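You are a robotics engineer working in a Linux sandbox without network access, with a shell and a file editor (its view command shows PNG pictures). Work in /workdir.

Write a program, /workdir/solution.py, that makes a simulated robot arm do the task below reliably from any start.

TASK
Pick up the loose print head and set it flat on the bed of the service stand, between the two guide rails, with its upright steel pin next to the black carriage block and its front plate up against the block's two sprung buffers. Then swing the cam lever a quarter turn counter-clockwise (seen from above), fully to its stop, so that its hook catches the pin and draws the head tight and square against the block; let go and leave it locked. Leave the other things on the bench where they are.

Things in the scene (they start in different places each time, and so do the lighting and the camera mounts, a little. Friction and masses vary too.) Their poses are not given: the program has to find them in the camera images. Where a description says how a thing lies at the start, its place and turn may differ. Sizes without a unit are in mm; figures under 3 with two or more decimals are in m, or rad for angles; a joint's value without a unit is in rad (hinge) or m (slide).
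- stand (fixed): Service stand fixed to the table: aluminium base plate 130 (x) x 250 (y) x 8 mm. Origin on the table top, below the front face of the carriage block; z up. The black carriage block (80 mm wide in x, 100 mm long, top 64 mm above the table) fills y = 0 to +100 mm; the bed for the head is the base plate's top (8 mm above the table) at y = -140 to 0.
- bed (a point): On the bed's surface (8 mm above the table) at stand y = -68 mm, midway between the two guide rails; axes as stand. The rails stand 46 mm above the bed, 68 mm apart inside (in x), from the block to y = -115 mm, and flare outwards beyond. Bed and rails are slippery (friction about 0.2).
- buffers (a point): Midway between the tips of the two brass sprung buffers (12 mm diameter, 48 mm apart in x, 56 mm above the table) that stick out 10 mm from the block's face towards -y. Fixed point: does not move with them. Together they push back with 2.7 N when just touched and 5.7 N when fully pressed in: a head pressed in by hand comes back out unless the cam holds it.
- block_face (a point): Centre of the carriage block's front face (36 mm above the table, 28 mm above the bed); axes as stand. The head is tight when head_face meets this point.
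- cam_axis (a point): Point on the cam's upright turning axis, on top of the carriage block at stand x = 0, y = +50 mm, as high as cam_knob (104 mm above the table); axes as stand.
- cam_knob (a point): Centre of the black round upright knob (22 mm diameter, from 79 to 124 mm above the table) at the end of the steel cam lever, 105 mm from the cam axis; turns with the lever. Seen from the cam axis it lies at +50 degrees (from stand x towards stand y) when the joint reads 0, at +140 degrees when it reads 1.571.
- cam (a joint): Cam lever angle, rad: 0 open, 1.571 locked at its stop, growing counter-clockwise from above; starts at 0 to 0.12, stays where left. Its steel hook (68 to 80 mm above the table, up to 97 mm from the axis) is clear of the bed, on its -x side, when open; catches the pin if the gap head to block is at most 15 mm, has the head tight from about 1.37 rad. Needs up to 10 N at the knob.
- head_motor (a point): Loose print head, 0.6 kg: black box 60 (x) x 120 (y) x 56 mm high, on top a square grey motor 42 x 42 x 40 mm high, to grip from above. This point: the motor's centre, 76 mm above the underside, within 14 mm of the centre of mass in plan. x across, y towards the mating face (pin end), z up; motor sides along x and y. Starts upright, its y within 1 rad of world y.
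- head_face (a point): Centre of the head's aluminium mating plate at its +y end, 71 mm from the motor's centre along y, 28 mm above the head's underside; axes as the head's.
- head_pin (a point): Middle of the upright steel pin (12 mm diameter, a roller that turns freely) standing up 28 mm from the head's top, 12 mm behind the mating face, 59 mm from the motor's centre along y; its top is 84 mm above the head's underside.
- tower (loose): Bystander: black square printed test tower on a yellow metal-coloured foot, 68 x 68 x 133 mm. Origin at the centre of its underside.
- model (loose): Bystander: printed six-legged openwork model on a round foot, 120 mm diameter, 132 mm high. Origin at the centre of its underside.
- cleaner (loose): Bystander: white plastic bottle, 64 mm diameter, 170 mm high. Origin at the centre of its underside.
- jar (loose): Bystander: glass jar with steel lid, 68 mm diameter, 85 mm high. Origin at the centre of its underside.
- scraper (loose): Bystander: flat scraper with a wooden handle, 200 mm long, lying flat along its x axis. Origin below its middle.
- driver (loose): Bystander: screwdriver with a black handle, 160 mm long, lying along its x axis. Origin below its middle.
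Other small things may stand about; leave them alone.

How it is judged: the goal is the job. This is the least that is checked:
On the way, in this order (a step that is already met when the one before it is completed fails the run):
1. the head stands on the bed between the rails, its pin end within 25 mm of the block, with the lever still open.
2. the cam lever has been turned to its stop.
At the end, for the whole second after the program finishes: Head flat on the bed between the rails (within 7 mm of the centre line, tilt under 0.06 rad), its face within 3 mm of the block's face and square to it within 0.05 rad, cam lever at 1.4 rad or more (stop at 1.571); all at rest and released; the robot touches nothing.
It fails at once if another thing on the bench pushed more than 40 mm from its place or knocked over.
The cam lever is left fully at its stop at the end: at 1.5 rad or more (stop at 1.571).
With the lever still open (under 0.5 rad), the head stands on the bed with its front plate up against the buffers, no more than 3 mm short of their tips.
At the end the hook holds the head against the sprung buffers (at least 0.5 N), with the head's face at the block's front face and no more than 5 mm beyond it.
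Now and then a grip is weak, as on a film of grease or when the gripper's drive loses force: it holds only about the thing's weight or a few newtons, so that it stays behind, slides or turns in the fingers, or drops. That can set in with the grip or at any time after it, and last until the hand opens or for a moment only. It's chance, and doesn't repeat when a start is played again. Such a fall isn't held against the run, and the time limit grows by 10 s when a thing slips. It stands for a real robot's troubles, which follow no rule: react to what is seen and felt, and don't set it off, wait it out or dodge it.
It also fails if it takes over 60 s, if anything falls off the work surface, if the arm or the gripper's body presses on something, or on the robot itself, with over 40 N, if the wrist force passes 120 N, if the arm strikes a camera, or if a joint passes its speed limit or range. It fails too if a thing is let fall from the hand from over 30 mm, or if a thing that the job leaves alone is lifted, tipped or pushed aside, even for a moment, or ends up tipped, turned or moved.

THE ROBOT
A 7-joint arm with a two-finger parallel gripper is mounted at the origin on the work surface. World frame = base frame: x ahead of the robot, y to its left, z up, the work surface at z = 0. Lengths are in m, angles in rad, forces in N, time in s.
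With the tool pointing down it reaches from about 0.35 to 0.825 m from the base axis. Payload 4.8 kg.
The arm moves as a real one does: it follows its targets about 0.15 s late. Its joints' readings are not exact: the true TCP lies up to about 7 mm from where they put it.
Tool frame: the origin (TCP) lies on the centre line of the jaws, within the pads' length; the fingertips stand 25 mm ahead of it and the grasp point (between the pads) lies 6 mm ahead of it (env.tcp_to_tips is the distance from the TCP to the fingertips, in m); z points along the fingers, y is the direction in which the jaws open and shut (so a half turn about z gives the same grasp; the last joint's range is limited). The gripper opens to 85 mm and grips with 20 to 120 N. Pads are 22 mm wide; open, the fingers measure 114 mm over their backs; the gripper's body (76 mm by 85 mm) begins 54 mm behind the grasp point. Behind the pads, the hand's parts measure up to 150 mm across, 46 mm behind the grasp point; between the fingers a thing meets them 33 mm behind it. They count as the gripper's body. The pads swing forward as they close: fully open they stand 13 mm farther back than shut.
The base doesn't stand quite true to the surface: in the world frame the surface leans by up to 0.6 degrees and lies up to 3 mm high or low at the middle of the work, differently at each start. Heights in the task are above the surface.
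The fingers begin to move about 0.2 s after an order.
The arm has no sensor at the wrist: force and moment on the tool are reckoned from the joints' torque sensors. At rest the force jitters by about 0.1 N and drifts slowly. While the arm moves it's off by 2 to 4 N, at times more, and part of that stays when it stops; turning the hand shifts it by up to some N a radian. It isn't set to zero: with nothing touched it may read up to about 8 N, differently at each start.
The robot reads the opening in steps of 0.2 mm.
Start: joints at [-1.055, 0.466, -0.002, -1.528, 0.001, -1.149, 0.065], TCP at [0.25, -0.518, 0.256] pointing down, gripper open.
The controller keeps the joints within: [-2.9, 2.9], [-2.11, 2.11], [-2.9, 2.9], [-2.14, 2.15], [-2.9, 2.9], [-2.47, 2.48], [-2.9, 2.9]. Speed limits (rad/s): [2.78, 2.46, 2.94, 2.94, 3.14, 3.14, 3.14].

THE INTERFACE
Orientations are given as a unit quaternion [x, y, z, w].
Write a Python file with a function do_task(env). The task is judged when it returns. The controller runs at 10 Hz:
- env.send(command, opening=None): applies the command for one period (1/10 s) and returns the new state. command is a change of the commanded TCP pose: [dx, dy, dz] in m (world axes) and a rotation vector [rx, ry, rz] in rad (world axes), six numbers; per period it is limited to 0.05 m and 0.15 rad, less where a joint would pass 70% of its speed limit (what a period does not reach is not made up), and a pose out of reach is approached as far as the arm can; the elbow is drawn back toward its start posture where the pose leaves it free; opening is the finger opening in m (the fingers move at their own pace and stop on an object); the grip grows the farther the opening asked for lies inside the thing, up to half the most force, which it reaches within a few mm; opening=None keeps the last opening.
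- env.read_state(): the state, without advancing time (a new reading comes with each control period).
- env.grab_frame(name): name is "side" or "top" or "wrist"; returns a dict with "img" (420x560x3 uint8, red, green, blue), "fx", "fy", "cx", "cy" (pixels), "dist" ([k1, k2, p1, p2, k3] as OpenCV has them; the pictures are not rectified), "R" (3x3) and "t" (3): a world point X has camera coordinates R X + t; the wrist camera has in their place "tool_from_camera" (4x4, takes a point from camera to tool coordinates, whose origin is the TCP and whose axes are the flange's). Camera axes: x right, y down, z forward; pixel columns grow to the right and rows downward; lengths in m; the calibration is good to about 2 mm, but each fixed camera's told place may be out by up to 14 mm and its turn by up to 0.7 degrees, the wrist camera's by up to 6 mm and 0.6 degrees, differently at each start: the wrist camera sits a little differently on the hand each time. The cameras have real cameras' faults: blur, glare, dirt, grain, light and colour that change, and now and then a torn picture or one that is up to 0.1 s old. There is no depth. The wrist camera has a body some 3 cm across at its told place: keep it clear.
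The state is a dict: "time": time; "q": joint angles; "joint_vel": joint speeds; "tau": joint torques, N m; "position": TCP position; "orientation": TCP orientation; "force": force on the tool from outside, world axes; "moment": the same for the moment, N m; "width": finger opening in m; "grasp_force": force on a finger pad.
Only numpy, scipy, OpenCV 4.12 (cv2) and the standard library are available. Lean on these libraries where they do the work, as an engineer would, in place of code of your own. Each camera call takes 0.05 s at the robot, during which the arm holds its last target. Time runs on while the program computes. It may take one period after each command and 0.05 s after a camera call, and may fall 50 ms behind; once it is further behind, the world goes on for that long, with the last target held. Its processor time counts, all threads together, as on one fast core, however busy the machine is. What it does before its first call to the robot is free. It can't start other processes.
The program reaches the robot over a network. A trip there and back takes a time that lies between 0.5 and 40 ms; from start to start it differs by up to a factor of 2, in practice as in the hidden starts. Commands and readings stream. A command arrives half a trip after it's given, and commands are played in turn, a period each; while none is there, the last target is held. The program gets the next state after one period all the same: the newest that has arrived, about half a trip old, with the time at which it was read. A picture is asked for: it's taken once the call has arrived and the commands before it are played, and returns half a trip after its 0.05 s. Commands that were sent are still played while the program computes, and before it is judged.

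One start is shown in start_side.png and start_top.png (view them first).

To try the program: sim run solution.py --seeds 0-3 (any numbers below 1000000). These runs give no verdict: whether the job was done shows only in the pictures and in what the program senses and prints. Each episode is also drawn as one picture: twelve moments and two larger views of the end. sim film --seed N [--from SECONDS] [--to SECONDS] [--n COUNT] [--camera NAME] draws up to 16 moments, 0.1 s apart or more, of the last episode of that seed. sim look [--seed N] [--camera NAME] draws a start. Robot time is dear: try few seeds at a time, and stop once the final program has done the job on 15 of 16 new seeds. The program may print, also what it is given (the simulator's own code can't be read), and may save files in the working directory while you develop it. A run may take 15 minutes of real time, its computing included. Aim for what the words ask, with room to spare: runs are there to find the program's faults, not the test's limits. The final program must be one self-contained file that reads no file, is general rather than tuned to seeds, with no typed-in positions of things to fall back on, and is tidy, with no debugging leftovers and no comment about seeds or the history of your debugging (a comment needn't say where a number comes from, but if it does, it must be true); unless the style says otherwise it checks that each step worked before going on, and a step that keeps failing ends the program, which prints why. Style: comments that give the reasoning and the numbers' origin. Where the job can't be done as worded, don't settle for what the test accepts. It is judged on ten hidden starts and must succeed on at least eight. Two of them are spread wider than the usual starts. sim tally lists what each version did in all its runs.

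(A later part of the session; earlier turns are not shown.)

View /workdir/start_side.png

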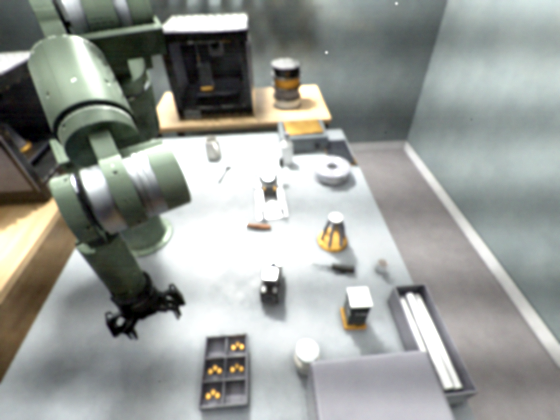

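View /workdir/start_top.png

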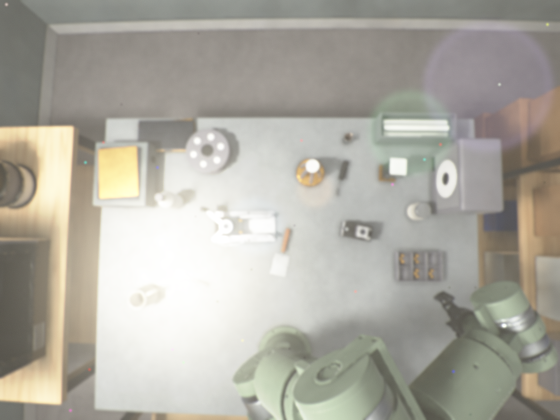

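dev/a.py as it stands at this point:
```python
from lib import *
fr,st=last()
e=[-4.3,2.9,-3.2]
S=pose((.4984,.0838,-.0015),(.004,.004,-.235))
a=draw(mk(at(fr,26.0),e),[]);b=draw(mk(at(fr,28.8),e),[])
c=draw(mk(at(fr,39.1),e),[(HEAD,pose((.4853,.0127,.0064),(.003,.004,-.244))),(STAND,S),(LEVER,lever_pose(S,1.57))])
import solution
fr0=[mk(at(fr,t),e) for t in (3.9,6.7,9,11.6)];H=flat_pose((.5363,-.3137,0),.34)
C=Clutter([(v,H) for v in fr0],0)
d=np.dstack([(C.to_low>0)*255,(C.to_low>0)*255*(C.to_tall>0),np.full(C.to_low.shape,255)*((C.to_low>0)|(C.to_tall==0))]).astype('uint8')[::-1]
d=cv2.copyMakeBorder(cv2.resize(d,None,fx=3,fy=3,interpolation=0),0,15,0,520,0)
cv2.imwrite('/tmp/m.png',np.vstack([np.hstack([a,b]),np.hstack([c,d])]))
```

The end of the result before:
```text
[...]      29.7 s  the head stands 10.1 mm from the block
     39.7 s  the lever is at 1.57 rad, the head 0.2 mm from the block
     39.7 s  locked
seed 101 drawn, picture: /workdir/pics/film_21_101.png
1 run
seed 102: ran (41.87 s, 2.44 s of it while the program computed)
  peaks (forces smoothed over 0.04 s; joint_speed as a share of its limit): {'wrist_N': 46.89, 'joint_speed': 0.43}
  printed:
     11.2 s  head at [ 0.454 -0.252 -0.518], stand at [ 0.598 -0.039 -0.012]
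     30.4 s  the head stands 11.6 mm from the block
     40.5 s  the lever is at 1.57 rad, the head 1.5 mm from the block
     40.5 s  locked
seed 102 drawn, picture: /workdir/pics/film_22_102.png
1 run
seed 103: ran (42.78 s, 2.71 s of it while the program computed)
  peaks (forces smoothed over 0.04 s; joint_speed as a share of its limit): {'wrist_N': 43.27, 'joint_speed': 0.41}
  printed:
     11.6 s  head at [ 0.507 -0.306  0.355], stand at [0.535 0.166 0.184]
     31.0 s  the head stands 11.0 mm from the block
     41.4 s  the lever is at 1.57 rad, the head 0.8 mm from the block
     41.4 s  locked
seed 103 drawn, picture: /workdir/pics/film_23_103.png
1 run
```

```bash
cd /workdir; for b in "104 105 106 107" "108 109 110 111"; do for s in $b; do sim run solution.py --seeds $s > data/f_$s.txt 2>&1 & done; wait; done; cat data/f_10[4-9].txt data/f_11[01].txt | grep -v "^1 run\|printed\|drawn"
python3 - <<'E'
import cv2,glob,numpy as np
ims=[cv2.putText(cv2.imread(glob.glob(f'pics/film_*_{s}.png')[0])[675:,:600].copy(),str(s),(500,30),0,1,(0,0,255),2) for s in range(100,112)]
cv2.imwrite('/tmp/m.png',np.vstack([np.hstack(ims[i:i+4]) for i in (0,4,8)]))
E
```

View /tmp/m.png

```text
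seed 104: ran (40.14 s, 1.59 s of it while the program computed)
  peaks (forces smoothed over 0.04 s; joint_speed as a share of its limit): {'wrist_N': 47.27, 'joint_speed': 0.46}
     10.9 s  head at [ 0.505 -0.176  0.384], stand at [ 0.545  0.07  -0.182]
     28.4 s  the head stands 11.7 mm from the block
     38.8 s  the lever is at 1.57 rad, the head 1.2 mm from the block
     38.8 s  locked
seed 105: ran (40.98 s, 1.68 s of it while the program computed)
  peaks (forces smoothed over 0.04 s; joint_speed as a share of its limit): {'wrist_N': 40.78, 'joint_speed': 0.39}
     10.9 s  head at [ 0.562 -0.166  0.295], stand at [0.484 0.078 0.016]
     29.4 s  the head stands 10.6 mm from the block
     39.5 s  the lever is at 1.57 rad, the head 0.5 mm from the block
     39.5 s  locked
seed 106: ran (41.18 s, 1.5 s of it while the program computed)
  peaks (forces smoothed over 0.04 s; joint_speed as a share of its limit): {'wrist_N': 36.89, 'joint_speed': 0.41}
     11.8 s  head at [ 0.505 -0.248 -0.58 ], stand at [ 0.559  0.023 -0.016]
     29.7 s  the head stands 10.8 mm from the block
     39.7 s  the lever is at 1.57 rad, the head 1.7 mm from the block
     39.7 s  locked
seed 107: ran (56.75 s, 2.85 s of it while the program computed)
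  peaks (forces smoothed over 0.04 s; joint_speed as a share of its limit): {'wrist_N': 38.7, 'joint_speed': 0.39}
     12.2 s  head at [ 0.438 -0.323 -0.806], stand at [0.504 0.119 0.129]
     18.7 s  the head slipped in the fingers; setting the head down
     45.2 s  the head stands 10.4 mm from the block
     55.3 s  the lever is at 1.57 rad, the head 0.3 mm from the block
     55.3 s  locked
seed 108: ran (48.94 s, 1.89 s of it while the program computed)
  peaks (forces smoothed over 0.04 s; joint_speed as a share of its limit): {'wrist_N': 44.83, 'joint_speed': 0.4}
     11.1 s  head at [ 0.48  -0.396  0.129], stand at [ 0.565 -0.002 -0.075]
     14.5 s  the head slipped in the fingers; setting the head down
     37.1 s  the head stands 10.6 mm from the block
     47.6 s  the lever is at 1.57 rad, the head 0.4 mm from the block
     47.6 s  locked
seed 109: ran (42.28 s, 2.55 s of it while the program computed)
  peaks (forces smoothed over 0.04 s; joint_speed as a share of its limit): {'wrist_N': 31.92, 'joint_speed': 0.43}
     11.6 s  head at [ 0.498 -0.382  0.01 ], stand at [ 0.572  0.003 -0.085]
     30.6 s  the head stands 10.9 mm from the block
     40.9 s  the lever is at 1.58 rad, the head 0.9 mm from the block
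     40.9 s  locked
seed 110: ran (40.37 s, 1.88 s of it while the program computed)
  peaks (forces smoothed over 0.04 s; joint_speed as a share of its limit): {'wrist_N': 48.58, 'joint_speed': 0.41}
     11.9 s  head at [ 0.66  -0.289 -0.292], stand at [ 0.641 -0.003  0.006]
     29.0 s  the head stands 11.4 mm from the block
     39.0 s  the lever is at 1.57 rad, the head 1.1 mm from the block
     39.0 s  locked
seed 111: ran (43.25 s, 2.23 s of it while the program computed)
  peaks (forces smoothed over 0.04 s; joint_speed as a share of its limit): {'wrist_N': 34.14, 'joint_speed': 0.41}
     12.6 s  head at [ 0.396 -0.359 -0.582], stand at [ 0.465  0.044 -0.053]
     32.0 s  the head stands 10.7 mm from the block
     41.9 s  the lever is at 1.57 rad, the head 0.7 mm from the block
     41.9 s  locked
```

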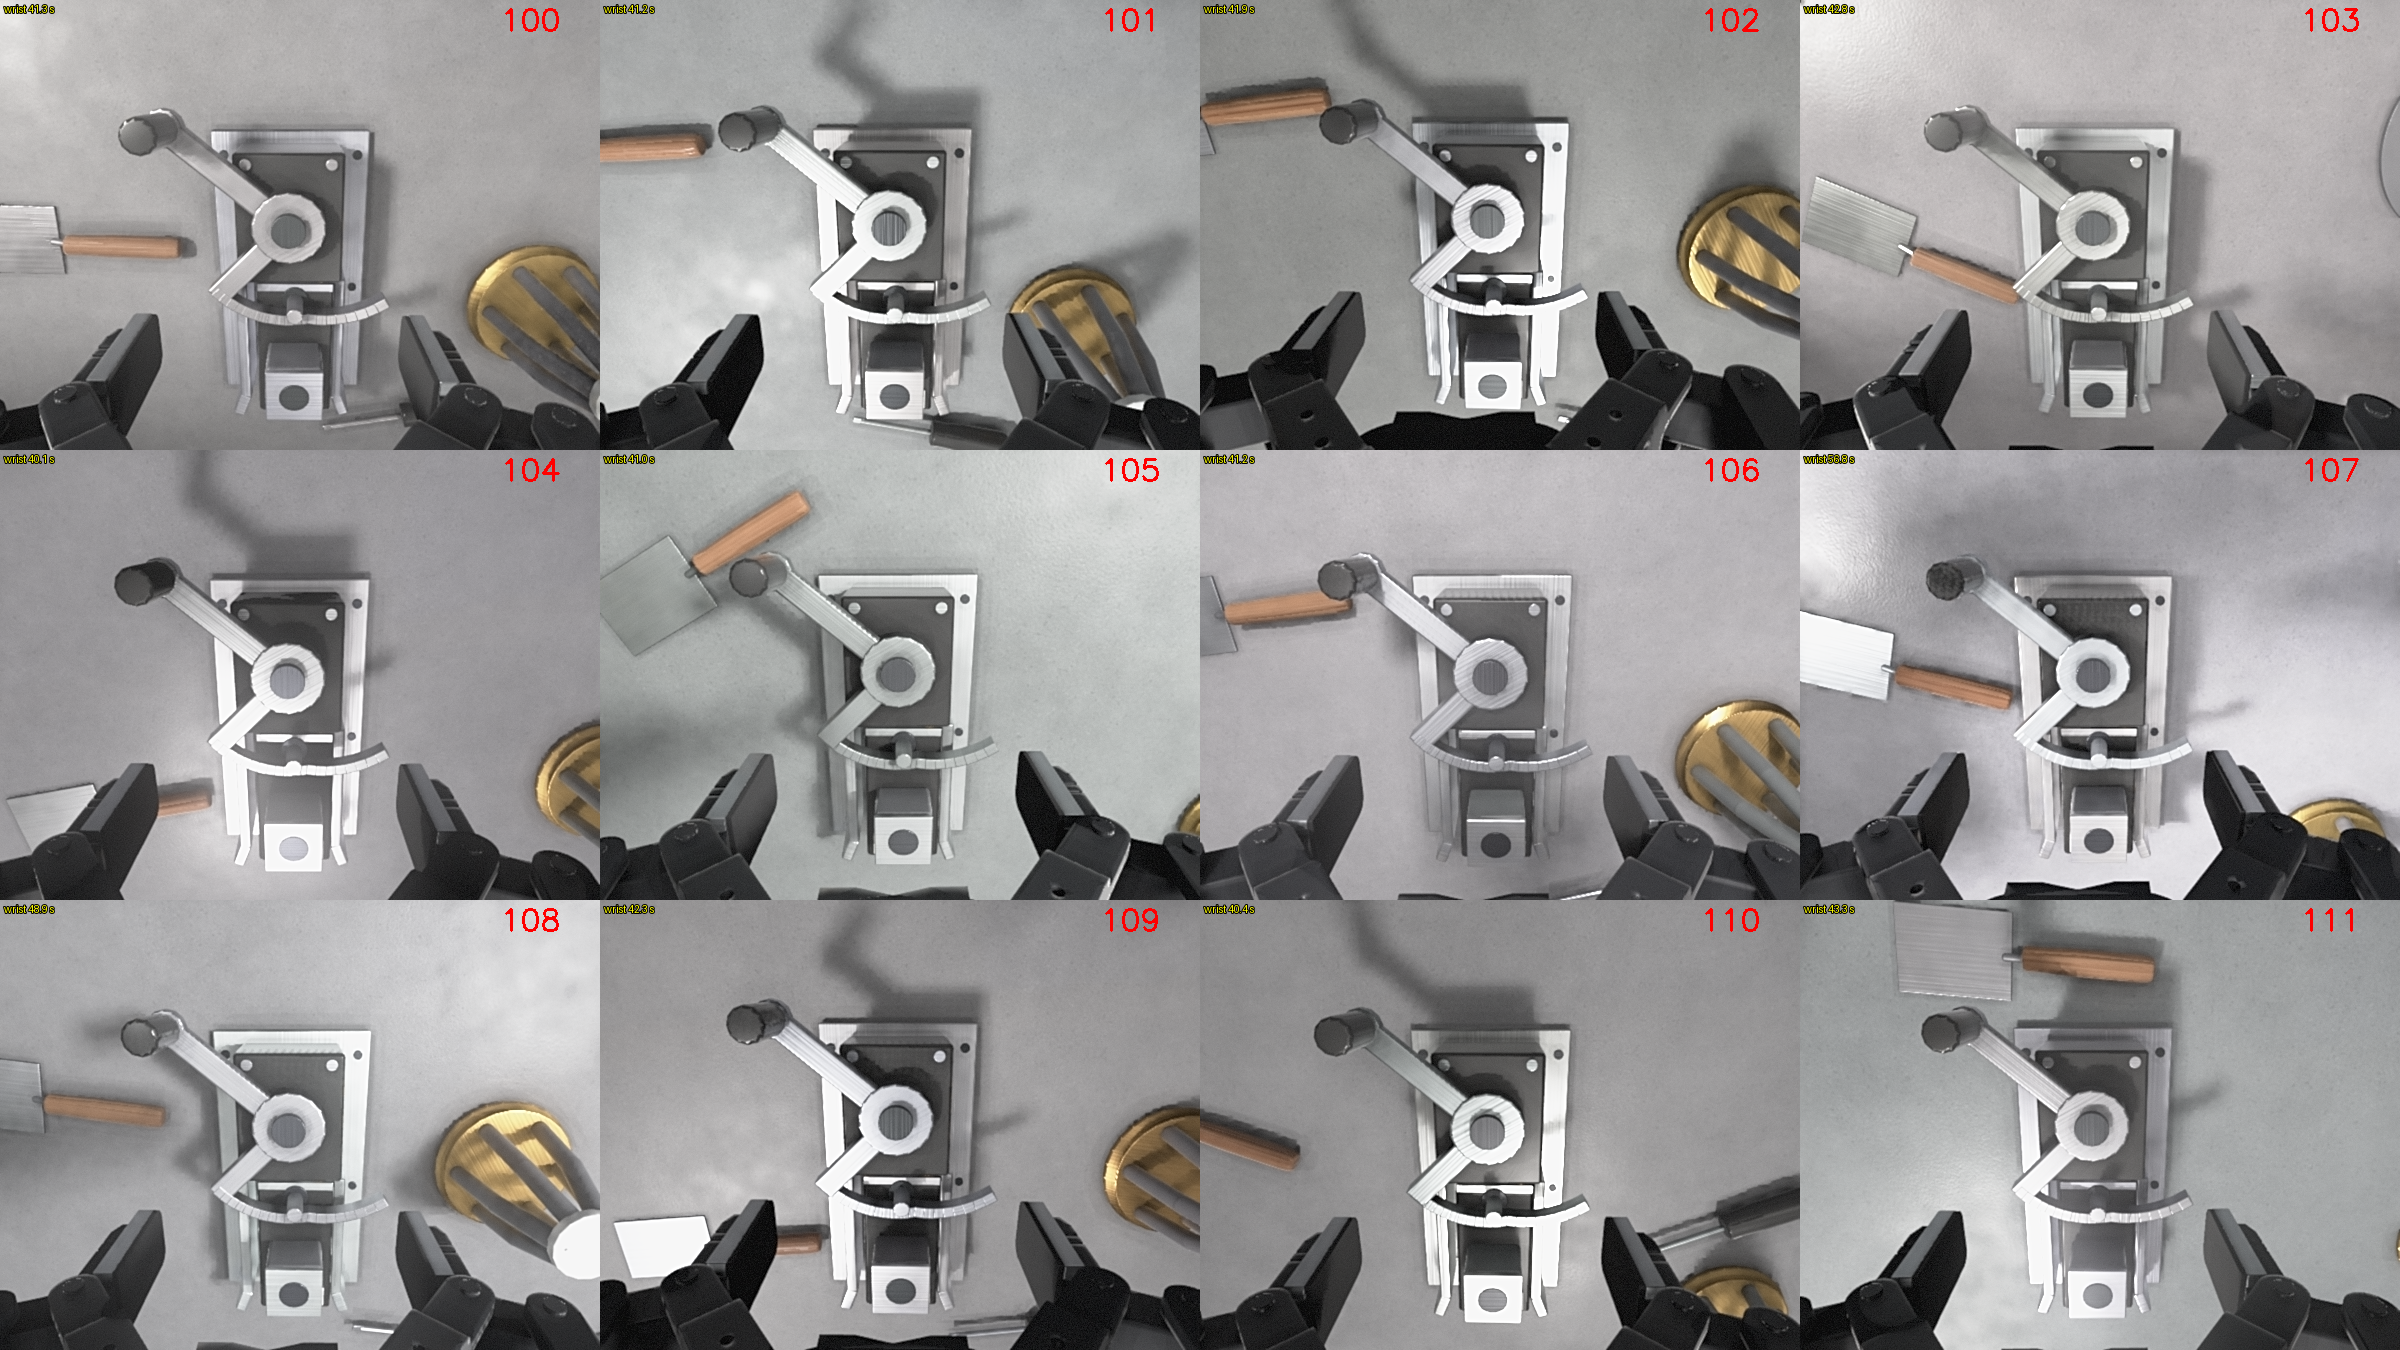

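```bash
cd /workdir; for s in 112 113 114 115; do sim run solution.py --seeds $s > data/f_$s.txt 2>&1 & done; wait; cat data/f_11[2-5].txt | grep -v "^1 run\|printed\|drawn"
for s in $(seq 100 115); do echo $s $(sim film --seed $s --from 0 --to 70 --n 2 --camera top | awk '{print $2}'); done > /tmp/l; head -2 /tmp/l; python3 -c "
import cv2;print(cv2.imread(open('/tmp/l').readline().split()[1]).shape)"; sim film --seed 107 --from 17.5 --to 31 --n 12 --camera side; sim tally
```

```text
seed 112: ran (41.68 s, 1.3 s of it while the program computed)
  peaks (forces smoothed over 0.04 s; joint_speed as a share of its limit): {'wrist_N': 34.06, 'joint_speed': 0.42}
     11.6 s  head at [ 0.576 -0.408  0.053], stand at [0.592 0.052 0.255]
     30.5 s  the head stands 10.6 mm from the block
     40.3 s  the lever is at 1.57 rad, the head 0.5 mm from the block
     40.3 s  locked
seed 113: ran (48.12 s, 1.96 s of it while the program computed)
  peaks (forces smoothed over 0.04 s; joint_speed as a share of its limit): {'wrist_N': 35.26, 'joint_speed': 0.68}
     12.3 s  head at [ 0.555 -0.14   1.529], stand at [0.595 0.103 0.113]
     34.2 s  the head stands 10.8 mm from the block
     46.8 s  the lever is at 1.57 rad, the head 1.2 mm from the block
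     46.8 s  locked
seed 114: ran (52.46 s, 1.67 s of it while the program computed)
  peaks (forces smoothed over 0.04 s; joint_speed as a share of its limit): {'wrist_N': 35.21, 'joint_speed': 0.44}
     11.6 s  head at [ 0.518 -0.403  0.65 ], stand at [0.555 0.014 0.11 ]
     16.8 s  the head slipped in the fingers; setting the head down
     41.1 s  the head stands 10.5 mm from the block
     51.1 s  the lever is at 1.57 rad, the head 0.9 mm from the block
     51.1 s  locked
seed 115: ran (45.23 s, 1.79 s of it while the program computed)
  peaks (forces smoothed over 0.04 s; joint_speed as a share of its limit): {'wrist_N': 37.4, 'joint_speed': 0.42}
     12.4 s  head at [ 0.358 -0.316 -0.879], stand at [0.595 0.084 0.162]
     33.1 s  the head stands 10.3 mm from the block
     43.8 s  the lever is at 1.57 rad, the head 0.2 mm from the block
     43.8 s  locked
100 /workdir/pics/part_1_100.png
101 /workdir/pics/part_2_101.png
(450, 1200, 3)
picture: /workdir/pics/part_17_107.png
version 1, dev/probe.py: 1 runs, on seeds 0; peak wrist force 0 N, highest fall 0 mm, largest shift of a thing to be left alone 0 mm
version 2, dev/survey.py: 1 runs, on seeds 0; peak wrist force 1 N, highest fall 0 mm, largest shift of a thing to be left alone 0 mm
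version 3, dev/survey.py: 2 runs, on seeds 8,11; peak wrist force 2 N, highest fall 0 mm, largest shift of a thing to be left alone 0 mm
version 4, dev/cal.py: 1 runs, on seeds 0; peak wrist force 1 N, highest fall 0 mm, largest shift of a thing to be left alone 0 mm
version 5, dev/logrun.py: 2 runs, on seeds 0; peak wrist force 132 N, highest fall 0 mm, largest shift of a thing to be left alone 0 mm
version 6, dev/desc.py: 1 runs, on seeds 0; peak wrist force 1 N, highest fall 0 mm, largest shift of a thing to be left alone 0 mm
version 7, dev/logrun.py: 7 runs, on seeds 1-3,13,18,31,46; peak wrist force 58 N, highest fall 10 mm, largest shift of a thing to be left alone 0 mm
version 8, dev/force135.py: 1 runs, on seeds 31; peak wrist force 43 N, highest fall 0 mm, largest shift of a thing to be left alone 0 mm
version 9, dev/force_hold.py: 2 runs, on seeds 24; peak wrist force 71 N, highest fall 0 mm, largest shift of a thing to be left alone 0 mm
version 10, dev/force_down.py: 1 runs, on seeds 43; peak wrist force 104 N, highest fall 0 mm, largest shift of a thing to be left alone 0 mm
version 11, solution.py as it stands: 16 runs, on seeds 100-115; peak wrist force 49 N, highest fall 0 mm, largest shift of a thing to be left alone 0 mm
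```

View /workdir/pics/part_17_107.png

```bash
cd /workdir; python3 - <<'E'
import cv2,glob,numpy as np
a=cv2.imread(glob.glob('pics/film_*_113.png')[0])[:675]
b=np.hstack([cv2.resize(cv2.imread(glob.glob(f'pics/film_*_{s}.png')[0])[675:,:600],(400,300)) for s in range(112,116)])
cv2.imwrite('/tmp/m.png',np.vstack([cv2.resize(a,(1600,900)),b]))
E
grep -n "DBG\|seed\|open(\|trace" solution.py; wc -l solution.py
```

View /tmp/m.png

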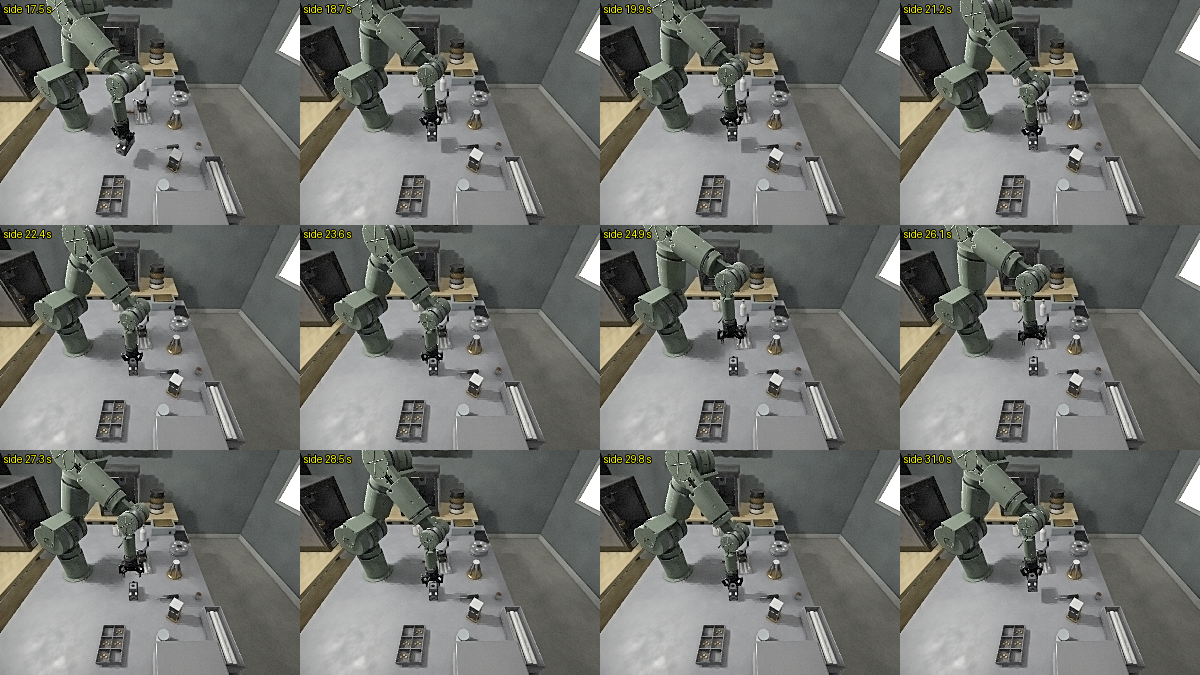

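```text
1098 solution.py
```

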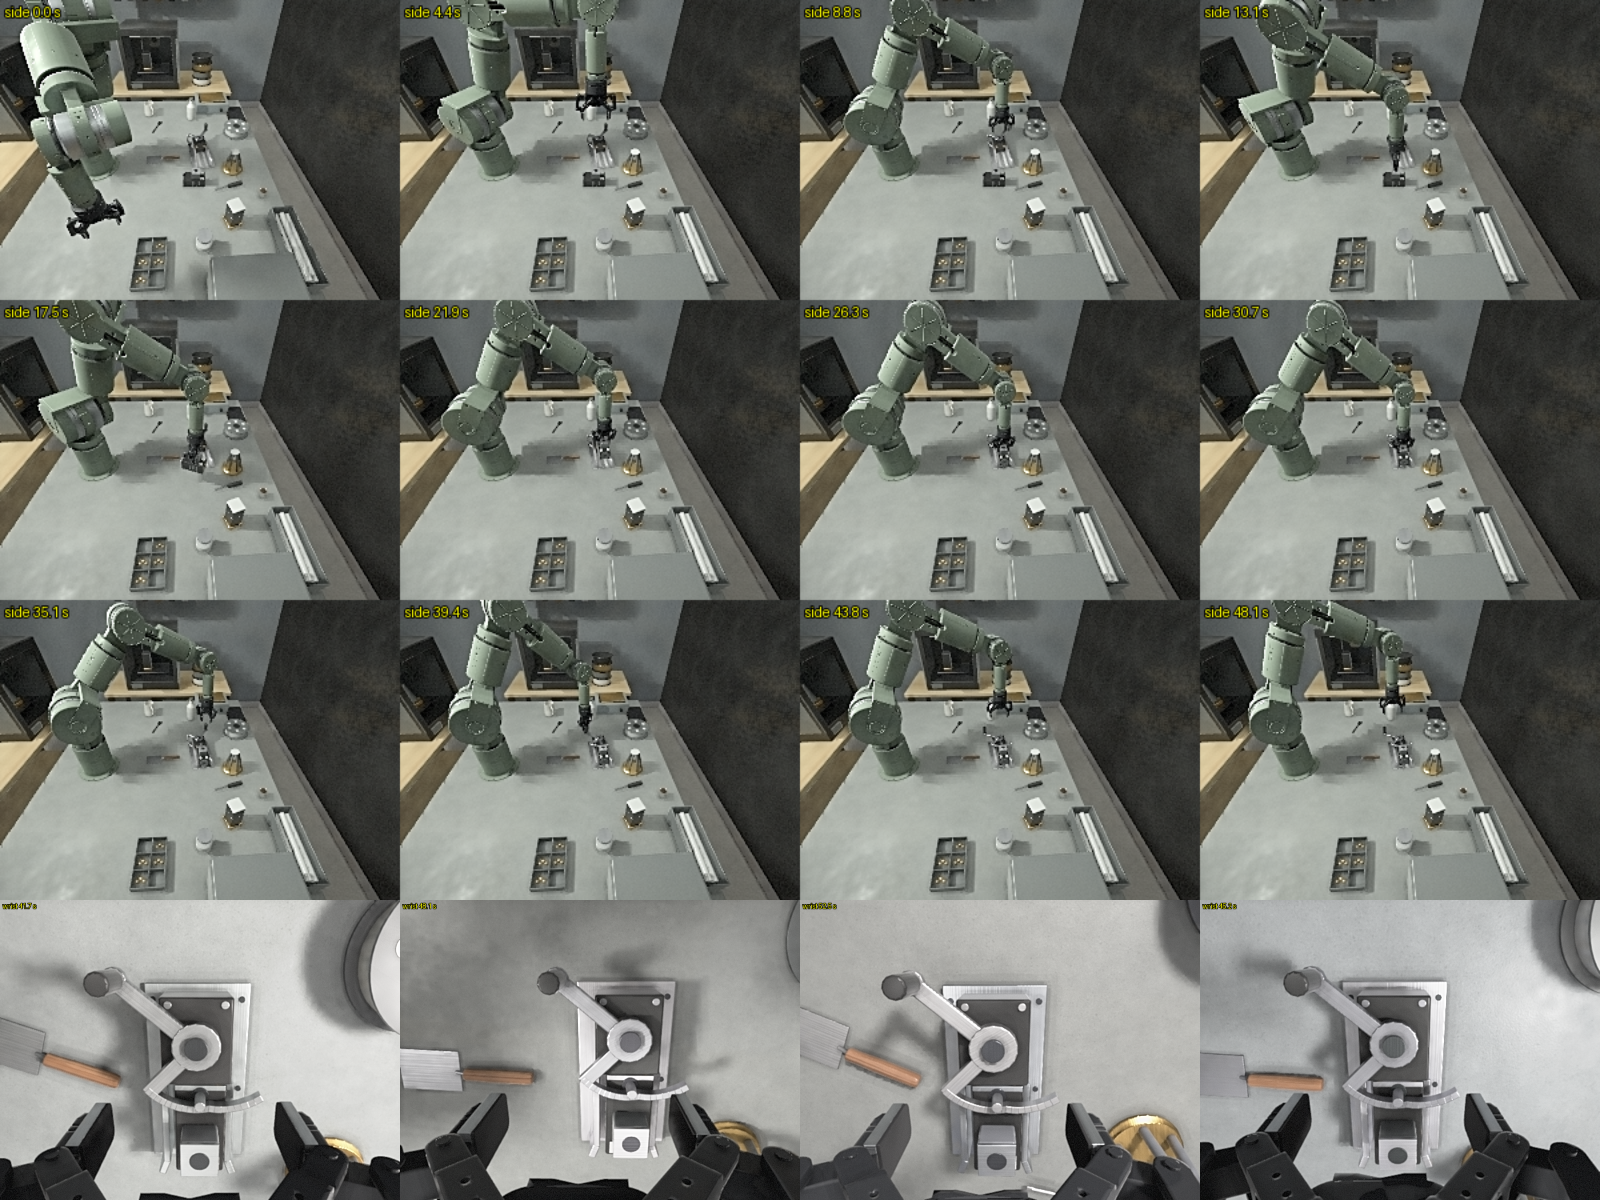

